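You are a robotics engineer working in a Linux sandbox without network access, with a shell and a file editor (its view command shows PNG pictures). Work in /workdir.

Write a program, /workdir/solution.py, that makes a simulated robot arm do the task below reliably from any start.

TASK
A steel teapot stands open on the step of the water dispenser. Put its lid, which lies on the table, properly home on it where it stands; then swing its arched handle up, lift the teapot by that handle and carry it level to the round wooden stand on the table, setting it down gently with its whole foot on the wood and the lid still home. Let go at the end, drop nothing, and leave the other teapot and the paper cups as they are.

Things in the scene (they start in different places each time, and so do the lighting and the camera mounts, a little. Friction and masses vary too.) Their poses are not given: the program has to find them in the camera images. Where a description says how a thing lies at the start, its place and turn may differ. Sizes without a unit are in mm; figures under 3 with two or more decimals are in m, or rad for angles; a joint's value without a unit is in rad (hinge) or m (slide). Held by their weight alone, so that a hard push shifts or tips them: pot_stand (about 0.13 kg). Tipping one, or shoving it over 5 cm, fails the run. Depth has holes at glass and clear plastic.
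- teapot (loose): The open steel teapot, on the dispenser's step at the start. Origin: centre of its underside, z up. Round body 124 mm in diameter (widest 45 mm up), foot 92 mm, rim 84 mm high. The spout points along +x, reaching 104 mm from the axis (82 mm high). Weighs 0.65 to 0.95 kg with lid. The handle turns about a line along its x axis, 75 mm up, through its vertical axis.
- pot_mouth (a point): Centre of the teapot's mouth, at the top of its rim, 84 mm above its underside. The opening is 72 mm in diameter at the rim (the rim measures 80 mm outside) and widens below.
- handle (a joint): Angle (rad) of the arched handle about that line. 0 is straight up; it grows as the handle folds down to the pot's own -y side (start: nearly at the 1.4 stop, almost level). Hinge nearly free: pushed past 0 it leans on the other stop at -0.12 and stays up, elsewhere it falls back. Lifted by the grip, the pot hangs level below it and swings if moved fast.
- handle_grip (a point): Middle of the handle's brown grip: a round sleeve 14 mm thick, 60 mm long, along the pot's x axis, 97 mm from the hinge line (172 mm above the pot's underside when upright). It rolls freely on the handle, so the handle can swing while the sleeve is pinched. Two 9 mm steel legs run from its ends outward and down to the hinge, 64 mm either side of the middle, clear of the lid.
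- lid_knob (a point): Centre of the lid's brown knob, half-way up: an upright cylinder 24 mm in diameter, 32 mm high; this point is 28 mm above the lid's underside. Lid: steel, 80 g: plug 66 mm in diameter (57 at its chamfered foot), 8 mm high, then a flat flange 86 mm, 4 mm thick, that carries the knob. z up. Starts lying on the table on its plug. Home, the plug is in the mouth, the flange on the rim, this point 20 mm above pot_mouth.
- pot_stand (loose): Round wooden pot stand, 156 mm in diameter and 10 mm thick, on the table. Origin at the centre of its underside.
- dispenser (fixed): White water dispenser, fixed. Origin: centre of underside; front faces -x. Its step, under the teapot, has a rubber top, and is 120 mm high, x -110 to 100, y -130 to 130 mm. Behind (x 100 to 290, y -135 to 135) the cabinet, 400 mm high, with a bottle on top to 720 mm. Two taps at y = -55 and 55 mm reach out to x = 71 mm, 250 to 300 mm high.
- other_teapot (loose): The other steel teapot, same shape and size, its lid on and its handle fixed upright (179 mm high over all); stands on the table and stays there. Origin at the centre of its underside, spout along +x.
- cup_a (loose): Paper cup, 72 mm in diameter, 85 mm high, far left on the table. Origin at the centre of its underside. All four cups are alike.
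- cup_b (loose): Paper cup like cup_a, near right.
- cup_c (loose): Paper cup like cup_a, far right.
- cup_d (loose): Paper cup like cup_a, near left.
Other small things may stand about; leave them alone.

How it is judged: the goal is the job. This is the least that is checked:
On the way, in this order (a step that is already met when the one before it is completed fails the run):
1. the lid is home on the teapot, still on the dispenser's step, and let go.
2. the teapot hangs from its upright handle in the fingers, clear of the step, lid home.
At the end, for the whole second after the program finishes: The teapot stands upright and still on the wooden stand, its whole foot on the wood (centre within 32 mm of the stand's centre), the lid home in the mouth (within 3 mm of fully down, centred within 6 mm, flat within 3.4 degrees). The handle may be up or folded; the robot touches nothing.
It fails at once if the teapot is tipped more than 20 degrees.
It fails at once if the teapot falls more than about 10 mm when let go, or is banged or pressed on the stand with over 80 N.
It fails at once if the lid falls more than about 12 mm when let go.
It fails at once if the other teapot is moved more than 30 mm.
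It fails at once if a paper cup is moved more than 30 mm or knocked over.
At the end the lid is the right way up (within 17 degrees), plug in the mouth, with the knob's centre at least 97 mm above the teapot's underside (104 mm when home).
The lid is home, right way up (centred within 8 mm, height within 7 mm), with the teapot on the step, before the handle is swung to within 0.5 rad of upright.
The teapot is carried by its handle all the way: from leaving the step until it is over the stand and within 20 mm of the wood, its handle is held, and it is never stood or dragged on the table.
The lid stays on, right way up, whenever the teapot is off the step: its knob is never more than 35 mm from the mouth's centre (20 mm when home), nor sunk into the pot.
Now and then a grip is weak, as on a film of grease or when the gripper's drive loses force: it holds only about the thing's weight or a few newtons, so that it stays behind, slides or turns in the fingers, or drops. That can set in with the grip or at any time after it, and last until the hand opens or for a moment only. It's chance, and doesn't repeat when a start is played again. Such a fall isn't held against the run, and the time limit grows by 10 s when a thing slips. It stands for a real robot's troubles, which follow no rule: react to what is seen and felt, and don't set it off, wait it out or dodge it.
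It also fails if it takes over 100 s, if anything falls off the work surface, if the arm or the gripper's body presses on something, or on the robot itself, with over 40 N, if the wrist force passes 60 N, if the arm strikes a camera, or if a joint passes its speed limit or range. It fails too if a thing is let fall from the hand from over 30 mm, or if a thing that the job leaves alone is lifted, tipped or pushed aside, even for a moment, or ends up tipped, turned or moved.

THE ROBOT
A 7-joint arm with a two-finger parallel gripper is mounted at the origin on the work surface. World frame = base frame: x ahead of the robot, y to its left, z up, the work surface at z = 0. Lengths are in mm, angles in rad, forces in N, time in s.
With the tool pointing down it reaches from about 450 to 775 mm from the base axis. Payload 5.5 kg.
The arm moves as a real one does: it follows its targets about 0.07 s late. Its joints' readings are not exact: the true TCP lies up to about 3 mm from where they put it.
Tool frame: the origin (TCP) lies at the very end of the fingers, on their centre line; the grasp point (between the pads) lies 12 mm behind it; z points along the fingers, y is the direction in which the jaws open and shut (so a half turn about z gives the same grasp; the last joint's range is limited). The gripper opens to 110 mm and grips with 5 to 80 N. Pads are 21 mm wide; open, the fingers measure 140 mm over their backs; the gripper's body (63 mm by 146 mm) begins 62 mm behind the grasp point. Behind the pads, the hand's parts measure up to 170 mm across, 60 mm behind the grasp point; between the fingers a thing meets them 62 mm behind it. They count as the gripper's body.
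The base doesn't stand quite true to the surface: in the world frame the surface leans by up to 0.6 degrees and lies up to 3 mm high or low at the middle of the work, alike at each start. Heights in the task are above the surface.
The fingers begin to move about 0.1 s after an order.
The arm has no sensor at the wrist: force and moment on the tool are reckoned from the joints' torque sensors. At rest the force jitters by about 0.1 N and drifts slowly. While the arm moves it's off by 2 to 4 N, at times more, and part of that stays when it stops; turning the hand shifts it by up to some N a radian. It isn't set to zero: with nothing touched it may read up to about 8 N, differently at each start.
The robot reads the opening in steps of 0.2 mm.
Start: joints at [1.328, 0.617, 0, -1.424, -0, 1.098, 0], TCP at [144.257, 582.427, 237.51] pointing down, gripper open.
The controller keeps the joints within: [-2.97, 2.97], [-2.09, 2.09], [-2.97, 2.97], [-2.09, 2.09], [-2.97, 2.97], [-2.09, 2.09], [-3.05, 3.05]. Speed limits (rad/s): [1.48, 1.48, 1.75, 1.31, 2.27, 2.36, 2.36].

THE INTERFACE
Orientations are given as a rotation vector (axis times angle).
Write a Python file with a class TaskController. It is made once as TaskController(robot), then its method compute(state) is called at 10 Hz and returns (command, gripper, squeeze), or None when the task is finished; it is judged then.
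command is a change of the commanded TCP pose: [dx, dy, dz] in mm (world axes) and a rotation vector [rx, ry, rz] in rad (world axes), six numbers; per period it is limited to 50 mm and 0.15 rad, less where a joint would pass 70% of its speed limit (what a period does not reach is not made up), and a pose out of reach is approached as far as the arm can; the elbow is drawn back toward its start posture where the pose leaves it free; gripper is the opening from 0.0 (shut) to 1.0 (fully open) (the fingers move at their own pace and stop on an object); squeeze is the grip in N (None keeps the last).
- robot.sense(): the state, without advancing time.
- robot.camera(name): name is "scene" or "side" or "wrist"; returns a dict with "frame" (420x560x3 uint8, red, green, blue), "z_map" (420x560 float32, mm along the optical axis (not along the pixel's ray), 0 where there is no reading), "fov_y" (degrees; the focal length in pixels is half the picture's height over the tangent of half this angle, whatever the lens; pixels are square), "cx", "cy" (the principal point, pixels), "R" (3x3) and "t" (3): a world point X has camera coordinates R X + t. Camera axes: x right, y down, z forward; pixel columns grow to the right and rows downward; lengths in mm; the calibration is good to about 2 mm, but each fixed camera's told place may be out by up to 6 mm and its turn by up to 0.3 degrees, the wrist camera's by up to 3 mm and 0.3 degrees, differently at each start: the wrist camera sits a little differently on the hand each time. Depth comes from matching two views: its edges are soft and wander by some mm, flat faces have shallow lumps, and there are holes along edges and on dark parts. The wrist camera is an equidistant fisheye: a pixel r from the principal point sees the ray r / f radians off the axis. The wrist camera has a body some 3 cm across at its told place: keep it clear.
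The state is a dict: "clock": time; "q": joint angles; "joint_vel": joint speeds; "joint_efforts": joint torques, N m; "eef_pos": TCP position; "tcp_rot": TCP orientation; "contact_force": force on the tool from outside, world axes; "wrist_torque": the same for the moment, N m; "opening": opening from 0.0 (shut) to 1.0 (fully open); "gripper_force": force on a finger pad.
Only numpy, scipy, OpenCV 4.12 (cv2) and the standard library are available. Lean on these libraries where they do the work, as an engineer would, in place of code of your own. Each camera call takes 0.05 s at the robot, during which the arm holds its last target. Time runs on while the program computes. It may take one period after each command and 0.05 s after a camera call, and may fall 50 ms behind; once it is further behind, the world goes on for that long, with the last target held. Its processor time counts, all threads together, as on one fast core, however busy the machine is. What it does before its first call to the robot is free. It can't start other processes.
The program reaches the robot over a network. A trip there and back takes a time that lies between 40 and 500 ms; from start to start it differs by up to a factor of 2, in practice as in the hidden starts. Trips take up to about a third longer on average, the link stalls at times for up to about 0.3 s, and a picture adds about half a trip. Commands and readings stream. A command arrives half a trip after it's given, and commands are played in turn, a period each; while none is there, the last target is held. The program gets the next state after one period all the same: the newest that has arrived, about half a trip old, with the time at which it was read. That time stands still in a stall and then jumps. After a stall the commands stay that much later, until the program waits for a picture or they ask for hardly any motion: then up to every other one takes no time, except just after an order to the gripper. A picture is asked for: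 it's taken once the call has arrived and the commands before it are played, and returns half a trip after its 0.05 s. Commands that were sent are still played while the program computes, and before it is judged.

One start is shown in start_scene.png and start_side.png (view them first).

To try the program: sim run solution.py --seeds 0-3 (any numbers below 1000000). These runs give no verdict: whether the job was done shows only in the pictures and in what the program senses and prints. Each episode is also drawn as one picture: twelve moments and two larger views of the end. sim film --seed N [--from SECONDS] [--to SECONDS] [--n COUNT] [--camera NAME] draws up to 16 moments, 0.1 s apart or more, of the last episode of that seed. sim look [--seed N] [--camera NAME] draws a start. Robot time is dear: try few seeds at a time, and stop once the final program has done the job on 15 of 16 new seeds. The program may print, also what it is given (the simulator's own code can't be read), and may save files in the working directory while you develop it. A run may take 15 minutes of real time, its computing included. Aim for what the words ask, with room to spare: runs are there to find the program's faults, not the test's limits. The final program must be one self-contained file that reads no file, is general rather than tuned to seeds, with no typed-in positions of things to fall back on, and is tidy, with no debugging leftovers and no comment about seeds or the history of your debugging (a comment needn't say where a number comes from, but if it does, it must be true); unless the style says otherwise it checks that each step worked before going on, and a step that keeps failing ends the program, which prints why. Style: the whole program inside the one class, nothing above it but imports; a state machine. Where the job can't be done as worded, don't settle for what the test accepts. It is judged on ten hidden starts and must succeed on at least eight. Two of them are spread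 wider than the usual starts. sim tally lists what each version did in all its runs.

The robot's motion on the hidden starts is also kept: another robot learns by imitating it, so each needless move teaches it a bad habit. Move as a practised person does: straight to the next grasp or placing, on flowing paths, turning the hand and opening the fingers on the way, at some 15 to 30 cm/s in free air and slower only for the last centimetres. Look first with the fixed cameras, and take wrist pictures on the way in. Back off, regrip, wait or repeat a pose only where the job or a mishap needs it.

View /workdir/start_scene.png

View /workdir/start_side.png

```bash
cd /workdir; ls -la; sim --help; sim run --help; sim look --help; sim film --help; nproc; python3 -c "import numpy,scipy,cv2;print(numpy.__version__,scipy.__version__,cv2.__version__)"; python3 -c "import matplotlib"
```

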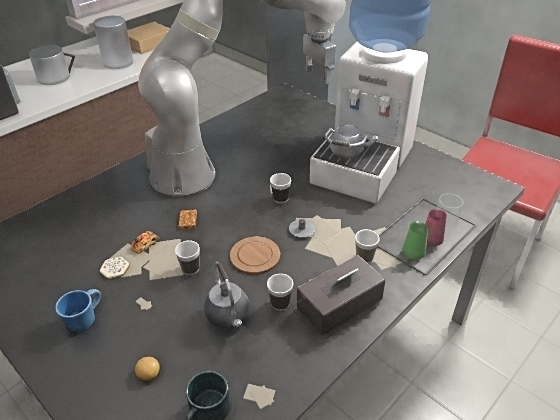

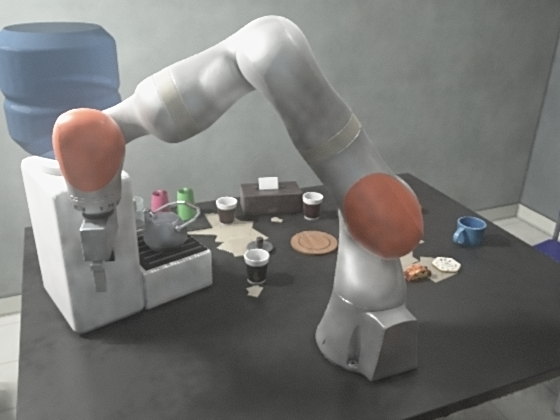

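```text
total 616
drwxr-xr-x  3 agent agent   4096 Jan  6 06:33 .
drwxr-xr-x 23 root  root    4096 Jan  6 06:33 ..
drwxr-xr-x  2 agent agent   4096 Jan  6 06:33 pics
-rw-r--r--  1 agent agent 328934 Jan  1  1970 start_scene.png
-rw-r--r--  1 agent agent 285674 Jan  1  1970 start_side.png
usage: sim [-h] {run,look,film,tally} ...

positional arguments:
  {run,look,film,tally}

options:
  -h, --help            show this help message and exit
usage: sim run [-h] [--seeds SEEDS] [--film] program

positional arguments:
  program

options:
  -h, --help     show this help message and exit
  --seeds SEEDS
  --film
usage: sim look [-h] [--seed SEED] [--camera CAMERA]

options:
  -h, --help       show this help message and exit
  --seed SEED
  --camera CAMERA
usage: sim film [-h] [--seed SEED] [--from START] [--to STOP] [--n N]
                [--camera CAMERA]

options:
  -h, --help       show this help message and exit
  --seed SEED
  --from START
  --to STOP
  --n N
  --camera CAMERA
4
2.3.5 1.16.1 4.12.0
Traceback (most recent call last):
  File "<string>", line 1, in <module>
    import matplotlib
ModuleNotFoundError: No module named 'matplotlib'
```

```bash
cd /workdir; for s in 1 2 3 4; do sim look --seed $s; done; sim look --seed 1 --camera wrist; ls pics; sim tally
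```

```text
picture: /workdir/pics/look_1.png
picture: /workdir/pics/look_2.png
picture: /workdir/pics/look_3.png
picture: /workdir/pics/look_4.png
picture: /workdir/pics/look_5.png
look_1.png
look_2.png
look_3.png
look_4.png
look_5.png
no runs yet
```

```bash
cd /workdir; cat > cap.py <<'E'
import numpy as np, pickle, os, time
class TaskController:
    def __init__(s, robot):
        s.r=robot
    def compute(s, st):
        d={'st':st}
        for n in ('scene','side','wrist'):
            d[n]=s.r.camera(n)
            print(n, s.r.sense()['clock'])
        i=0
        while os.path.exists(f'/workdir/data/cap{i}.pkl'): i+=1
        pickle.dump(d,open(f'/workdir/data/cap{i}.pkl','wb'))
        print(i,st)
        for n in ('scene','side','wrist'):
            print({k:v for k,v in d[n].items() if k not in('frame','z_map')})
        return None
E
mkdir -p data; sim run cap.py --seeds 0-1; ls data
python3 -c "
import cv2,numpy as np
im=[cv2.imread(f'pics/look_{i}.png') for i in range(1,6)]
print([i.shape for i in im])
cv2.imwrite('m.png',np.vstack([np.hstack(im[:2]),np.hstack(im[2:4])]))"
```

View /workdir/m.png

View /workdir/pics/look_5.png

```text
seed 0: ran (2.05 s)
  peaks (forces smoothed over 0.04 s; joint_speed as a share of its limit): {'wrist_N': 0.03, 'joint_speed': 0.0}
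  printed:
    scene 0.1833
    side 0.45
    wrist 0.6833
    1 {'clock': 0.0, 'q': array([ 1.32799494e+00,  6.17297367e-01,  9.53312082e-06, -1.42439762e+00,
           -1.08297168e-07,  1.09828640e+00,  9.36574007e-06]), 'joint_vel': array([-0.00074037, -0.00027565, -0.00077832, -0.00010509,  0.00046648,
            0.00155481,  0.00011432]), 'joint_efforts': array([  0.81086138, -62.41393906,   0.18727076,  24.67588227,
            -0.33869282,   0.89737857,   0.20256144]), 'eef_pos': array([144.25601288, 582.43252919, 237.51267872]), 'tcp_rot': array([-1.93528695e+00,  2.47311870e+00,  1.56584957e-03]), 'contact_force': array([ 2.04941627,  2.39703841, -3.91667767]), 'wrist_torque': array([ 0.5016592 , -0.19116451,  0.1440996 ]), 'gripper_force': 0.0, 'opening': 1.000289592760181}
    {'fov_y': 43.50052929388733, 'cx': 280.4827736961539, 'cy': 209.60890959146943, 'R': array([[ 0.73404504,  0.67908457,  0.00469426],
           [ 0.45704594, -0.48889987, -0.74302485],
           [-0.50228168,  0.54755919, -0.66924737]]), 't': array([-393.35986332, -132.73463537, 1945.24573781])}
    {'fov_y': 43.154743509951054, 'cx': 275.92872680041654, 'cy': 203.8104421875535, 'R': array([[-0.39993483, -0.91647265,  0.01140253],
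           [-0.37288934,  0.15133345, -0.91545165],
           [ 0.83726081, -0.37037288, -0.4022664 ]]), 't': array([ 208.54609318,  322.40120835, 1330.16894922])}
    {'fov_y': 65.70646984690485, 'cx': 280.95465286853204, 'cy': 210.63194401254682, 'R': array([[ 9.70380657e-01, -2.41579973e-01, -7.05779673e-04],
           [-2.31759852e-01, -9.31751700e-01,  2.79510537e-01],
           [-6.81817594e-02, -2.71068047e-01, -9.60142365e-01]]), 't': array([ 13.35297215, 539.42299859, 548.50810207])}
seed 1: ran (2.11 s)
  peaks (forces smoothed over 0.04 s; joint_speed as a share of its limit): {'wrist_N': 0.03, 'joint_speed': 0.0}
  printed:
    scene 0.1833
    side 0.4833
    wrist 0.7333
    0 {'clock': 0.0, 'q': array([ 1.32800099e+00,  6.17302908e-01,  1.10185415e-06, -1.42440364e+00,
            1.59953895e-06,  1.09830239e+00, -2.58402867e-06]), 'joint_vel': array([-6.19944957e-04,  3.01872127e-05,  7.92873877e-04,  6.07348702e-04,
            5.69850338e-04,  9.29706542e-04,  3.50257771e-04]), 'joint_efforts': array([  0.42616917, -60.95085759,  -0.10140514,  26.13900054,
            -0.37988002,  -0.38677068,   0.19462529]), 'eef_pos': array([144.25473198, 582.42459407, 237.50719909]), 'tcp_rot': array([-1.93531185e+00,  2.47312415e+00,  1.53503456e-03]), 'contact_force': array([-0.06904063, -3.38454856, -1.03963073]), 'wrist_torque': array([-0.00857457, -0.05111478,  0.14313744]), 'gripper_force': 0.0, 'opening': 1.000289592760181}
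    {'fov_y': 43.50052929388733, 'cx': 280.4827736961539, 'cy': 209.60890959146943, 'R': array([[ 0.74094634,  0.6714816 ,  0.01053489],
           [ 0.4431532 , -0.47709025, -0.75894673],
           [-0.50459266,  0.56700737, -0.65106749]]), 't': array([-403.5076213 , -125.55088448, 1931.78789909])}
    {'fov_y': 43.154743509951054, 'cx': 275.92872680041654, 'cy': 203.8104421875535, 'R': array([[-0.41625681, -0.90894808, -0.02331638],
           [-0.36155909,  0.18899771, -0.91299227],
           [ 0.83426932, -0.371609  , -0.40731002]]), 't': array([ 230.80706949,  317.0546129 , 1344.00233992])}
    {'fov_y': 65.70646984690485, 'cx': 280.95465286853204, 'cy': 210.63194401254682, 'R': array([[ 9.70380672e-01, -2.41579910e-01, -7.05969008e-04],
           [-2.31759733e-01, -9.31751696e-01,  2.79510649e-01],
           [-6.81819453e-02, -2.71068116e-01, -9.60142332e-01]]), 't': array([ 13.35081005, 539.42296935, 548.50690735])}
2 run
cap0.pkl
cap1.pkl
[(420, 560, 3), (420, 560, 3), (420, 560, 3), (420, 560, 3), (420, 560, 3)]
```

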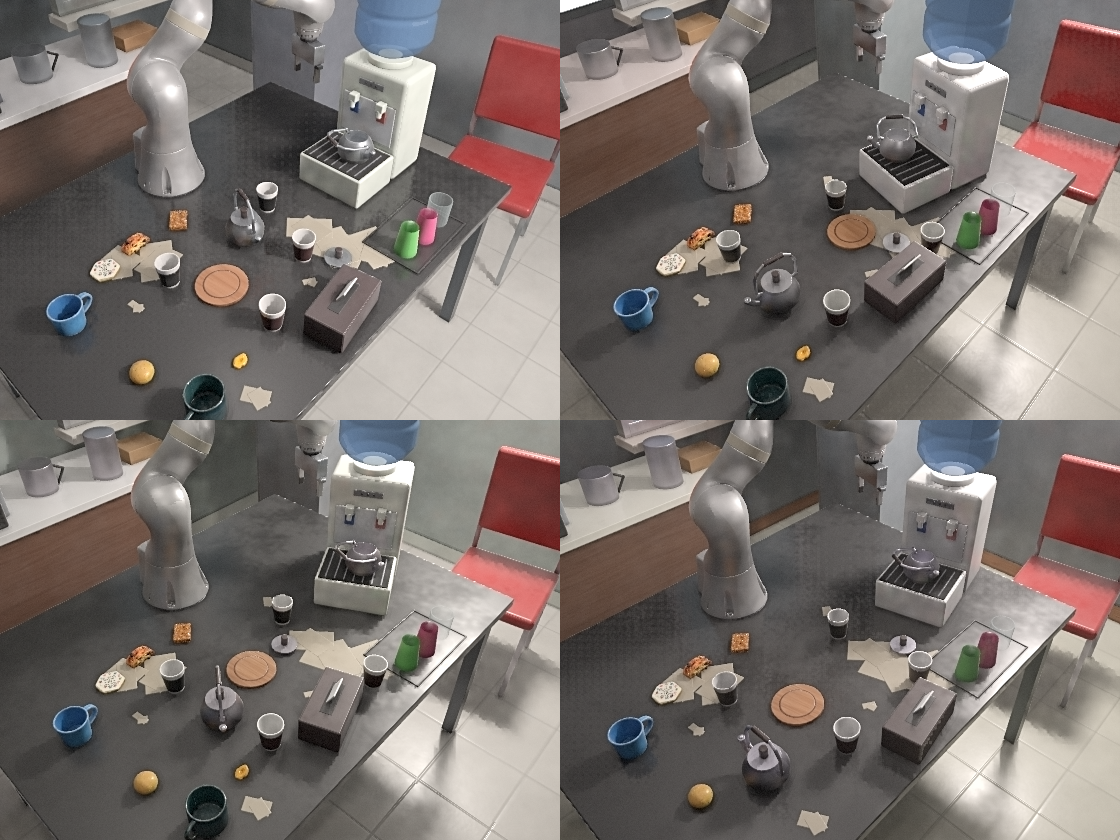

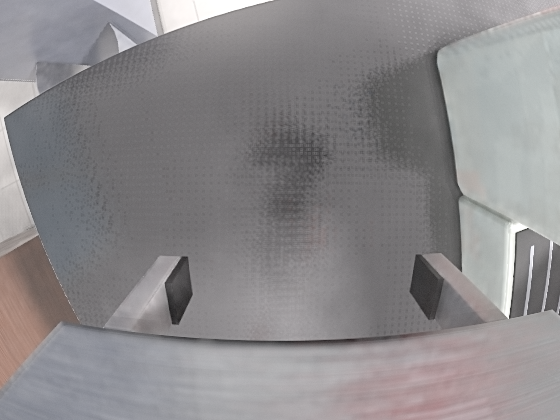

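```bash
cd /workdir; sim run cap.py --seeds 2-11 | grep -E "^seed|^    [0-9]+ \{" | cut -c1-40; cat > util.py <<'E'
import numpy as np, cv2, pickle
def cloud(c, fish=False):
    z=c['z_map']; h,w=z.shape; f=h/2/np.tan(np.radians(c['fov_y'])/2)
    u,v=np.meshgrid((np.arange(w)-c['cx'])/f,(np.arange(h)-c['cy'])/f)
    if fish:
        r=np.hypot(u,v)+1e-9; k=np.tan(np.minimum(r,1.5))/r; u=u*k; v=v*k
    P=np.dstack([u*z,v*z,z]); W=(P-c['t'])@c['R']
    return W, z>0
def top(Ps,Cs,x0,x1,y0,y1,res,zr=(0,300)):
    H=int((x1-x0)/res); W=int((y1-y0)/res)
    P=np.vstack(Ps); C=np.vstack(Cs); o=np.argsort(P[:,2]); P=P[o]; C=C[o]
    i=((x1-P[:,0])/res).astype(int); j=((y1-P[:,1])/res).astype(int)
    m=(P[:,0]<x1)&(P[:,1]<y1)&(i<H)&(j<W)&(P[:,2]<zr[1])
    a=np.zeros((H,W,3),np.uint8); b=a.copy()
    a[i[m],j[m]]=C[m][:,::-1]
    b[i[m],j[m]]=cv2.applyColorMap(np.clip((P[m,2]-zr[0])/(zr[1]-zr[0])*255,0,255).astype(np.uint8)[:,None],cv2.COLORMAP_TURBO)[:,0]
    return a,b
E
python3 -c "
from util import *
rows=[]
for k in (0,1):
  d=pickle.load(open(f'data/cap{k}.pkl','rb'))
  Ps=[];Cs=[]
  for n in ('scene','side'):
    W,m=cloud(d[n]);Ps.append(W[m]);Cs.append(d[n]['frame'][m]);print(-d[n]['R'].T@d[n]['t'])
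  a,b=top(Ps,Cs,100,1000,-500,900,3,(-20,420))
  rows.append(cv2.resize(np.hstack([a,b]),None,fx=1.7,fy=1.7,interpolation=0))
  from scipy.spatial.transform import Rotation as Ro
  Rt=Ro.from_rotvec(d['st']['tcp_rot']).as_matrix();c=d['wrist'];print(Rt,Rt.T@(-c['R'].T@c['t']-d['st']['eef_pos']),Rt.T@c['R'].T)
cv2.imwrite('m.png',np.vstack(rows))
z=[cv2.applyColorMap(np.clip(d[n]['z_map']/s*255,0,255).astype(np.uint8),cv2.COLORMAP_TURBO) for n,s in (('scene',2500),('side',2500),('wrist',500))]
cv2.imwrite('m2.png',np.hstack(z))
"
```

View /workdir/m.png

View /workdir/m2.png

```text
seed 2: ran (1.93 s)
    2 {'clock': 0.0, 'q': array([ 1.3280
seed 3: ran (2.0 s)
    3 {'clock': 0.0, 'q': array([ 1.3280
seed 4: ran (1.97 s)
    4 {'clock': 0.0, 'q': array([ 1.3280
seed 5: ran (2.01 s)
    5 {'clock': 0.0, 'q': array([ 1.3280
seed 6: ran (2.13 s)
    6 {'clock': 0.0, 'q': array([ 1.3279
seed 7: ran (1.95 s)
    7 {'clock': 0.0, 'q': array([ 1.3279
seed 8: ran (2.28 s)
    8 {'clock': 0.0, 'q': array([ 1.3280
seed 9: ran (2.02 s)
    9 {'clock': 0.0, 'q': array([ 1.3280
seed 10: ran (1.93 s)
    10 {'clock': 0.0, 'q': array([ 1.328
seed 11: ran (2.3 s)
    11 {'clock': 0.0, 'q': array([ 1.328
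[1329.38177554 -884.28914378 1166.68878334]
[-910.55092615  649.31241338  842.27562074]
[[-2.40413936e-01 -9.70670385e-01  3.78747925e-04]
 [-9.70669167e-01  2.40414235e-01  1.53775642e-03]
 [-1.58371101e-03  2.05914088e-06 -9.99998746e-01]] [ -71.44760708   12.28011485 -138.25945895] [[ 1.20225098e-03  9.59698248e-01  2.81029940e-01]
 [-9.99999031e-01  9.56513517e-04  1.01158429e-03]
 [ 7.02006731e-04 -2.81030884e-01  9.59698468e-01]]
[1326.47098579 -862.90651851 1205.07199376]
[-910.07351353  634.99520912  827.84704502]
[[-2.40423973e-01 -9.70667897e-01  3.82108966e-04]
 [-9.70666635e-01  2.40424277e-01  1.56530602e-03]
 [-1.61126058e-03  5.43666943e-06 -9.99998702e-01]] [ -71.44359335   12.28284328 -138.25319834] [[ 1.19198379e-03  9.59690548e-01  2.81056278e-01]
 [-9.99999046e-01  9.47639576e-04  1.00528589e-03]
 [ 6.98423319e-04 -2.81057208e-01  9.59690762e-01]]
```

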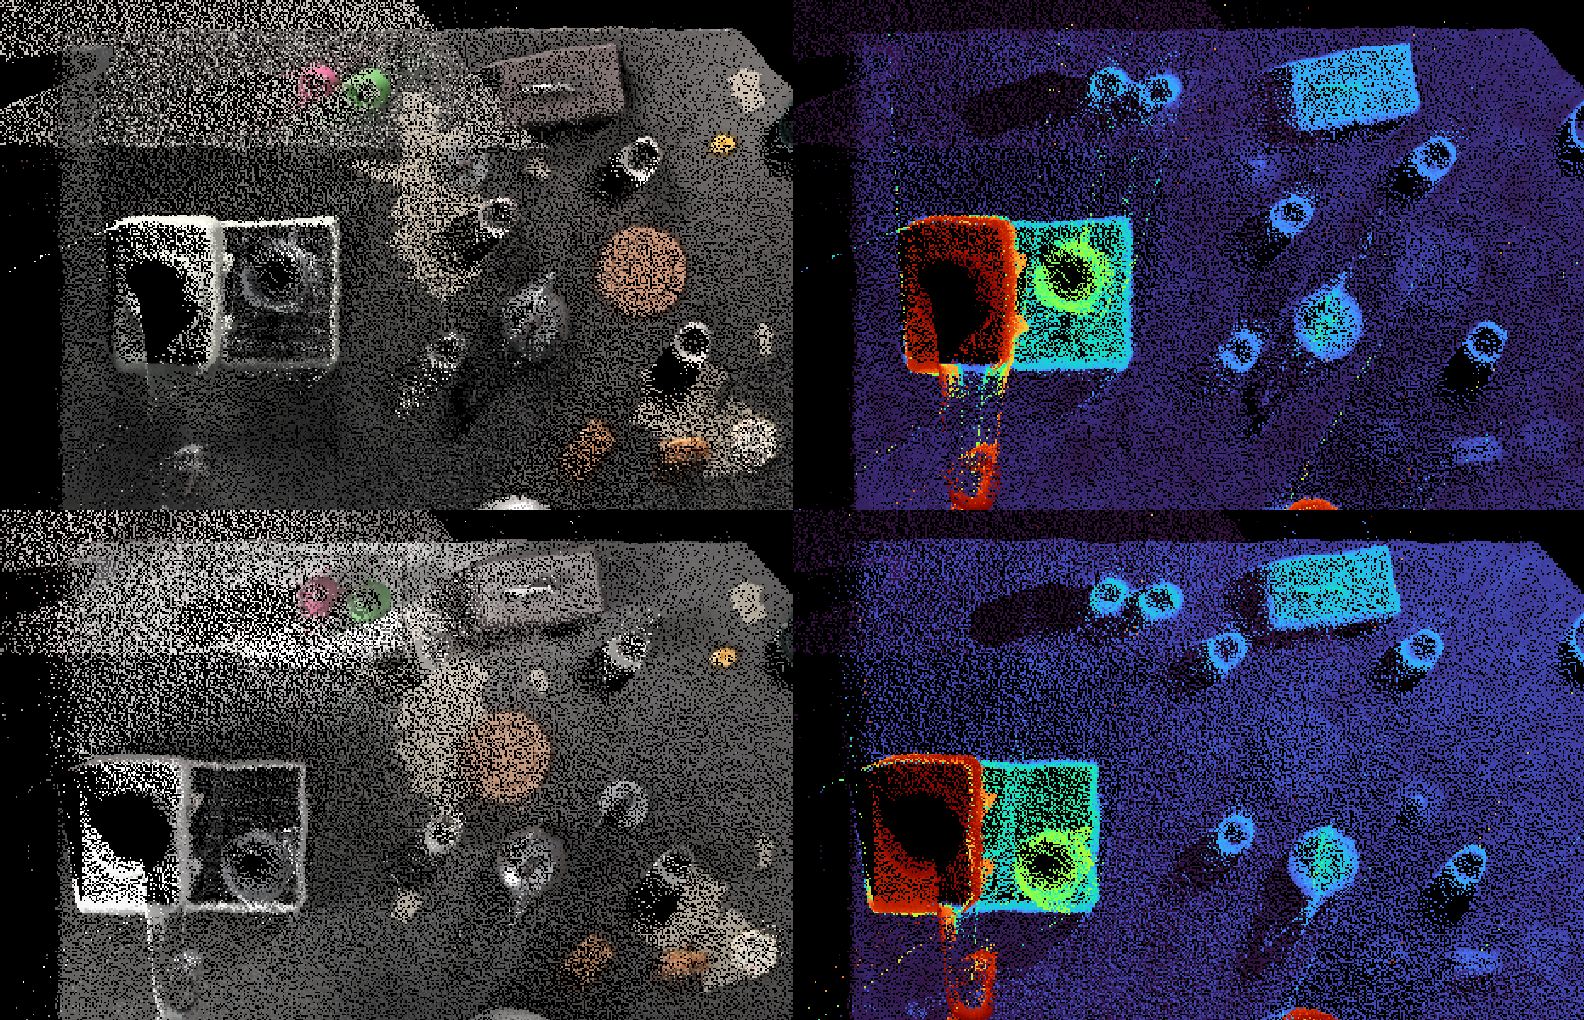

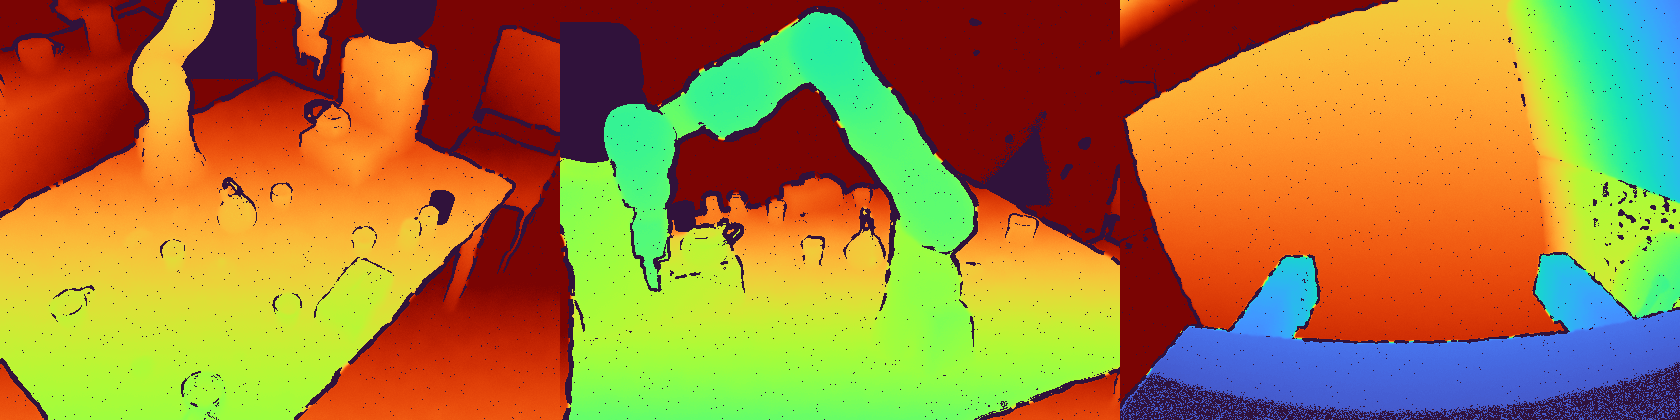

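```bash
cd /workdir; python3 -c "
from util import *
A=[];B=[]
for k in range(12):
  d=pickle.load(open(f'data/cap{k}.pkl','rb'))
  A.append(cv2.resize(d['scene']['frame'][90:350,150:450,::-1],None,fx=1.6,fy=1.6,interpolation=2))
  B.append(cv2.resize(d['side']['frame'][150:330,70:370,::-1],None,fx=1.6,fy=1.6,interpolation=2))
g=lambda A:np.vstack([np.hstack(A[i:i+4]) for i in range(0,12,4)])
cv2.imwrite('m.png',g(A));cv2.imwrite('m2.png',g(B))
"
```

View /workdir/m.png

View /workdir/m2.png

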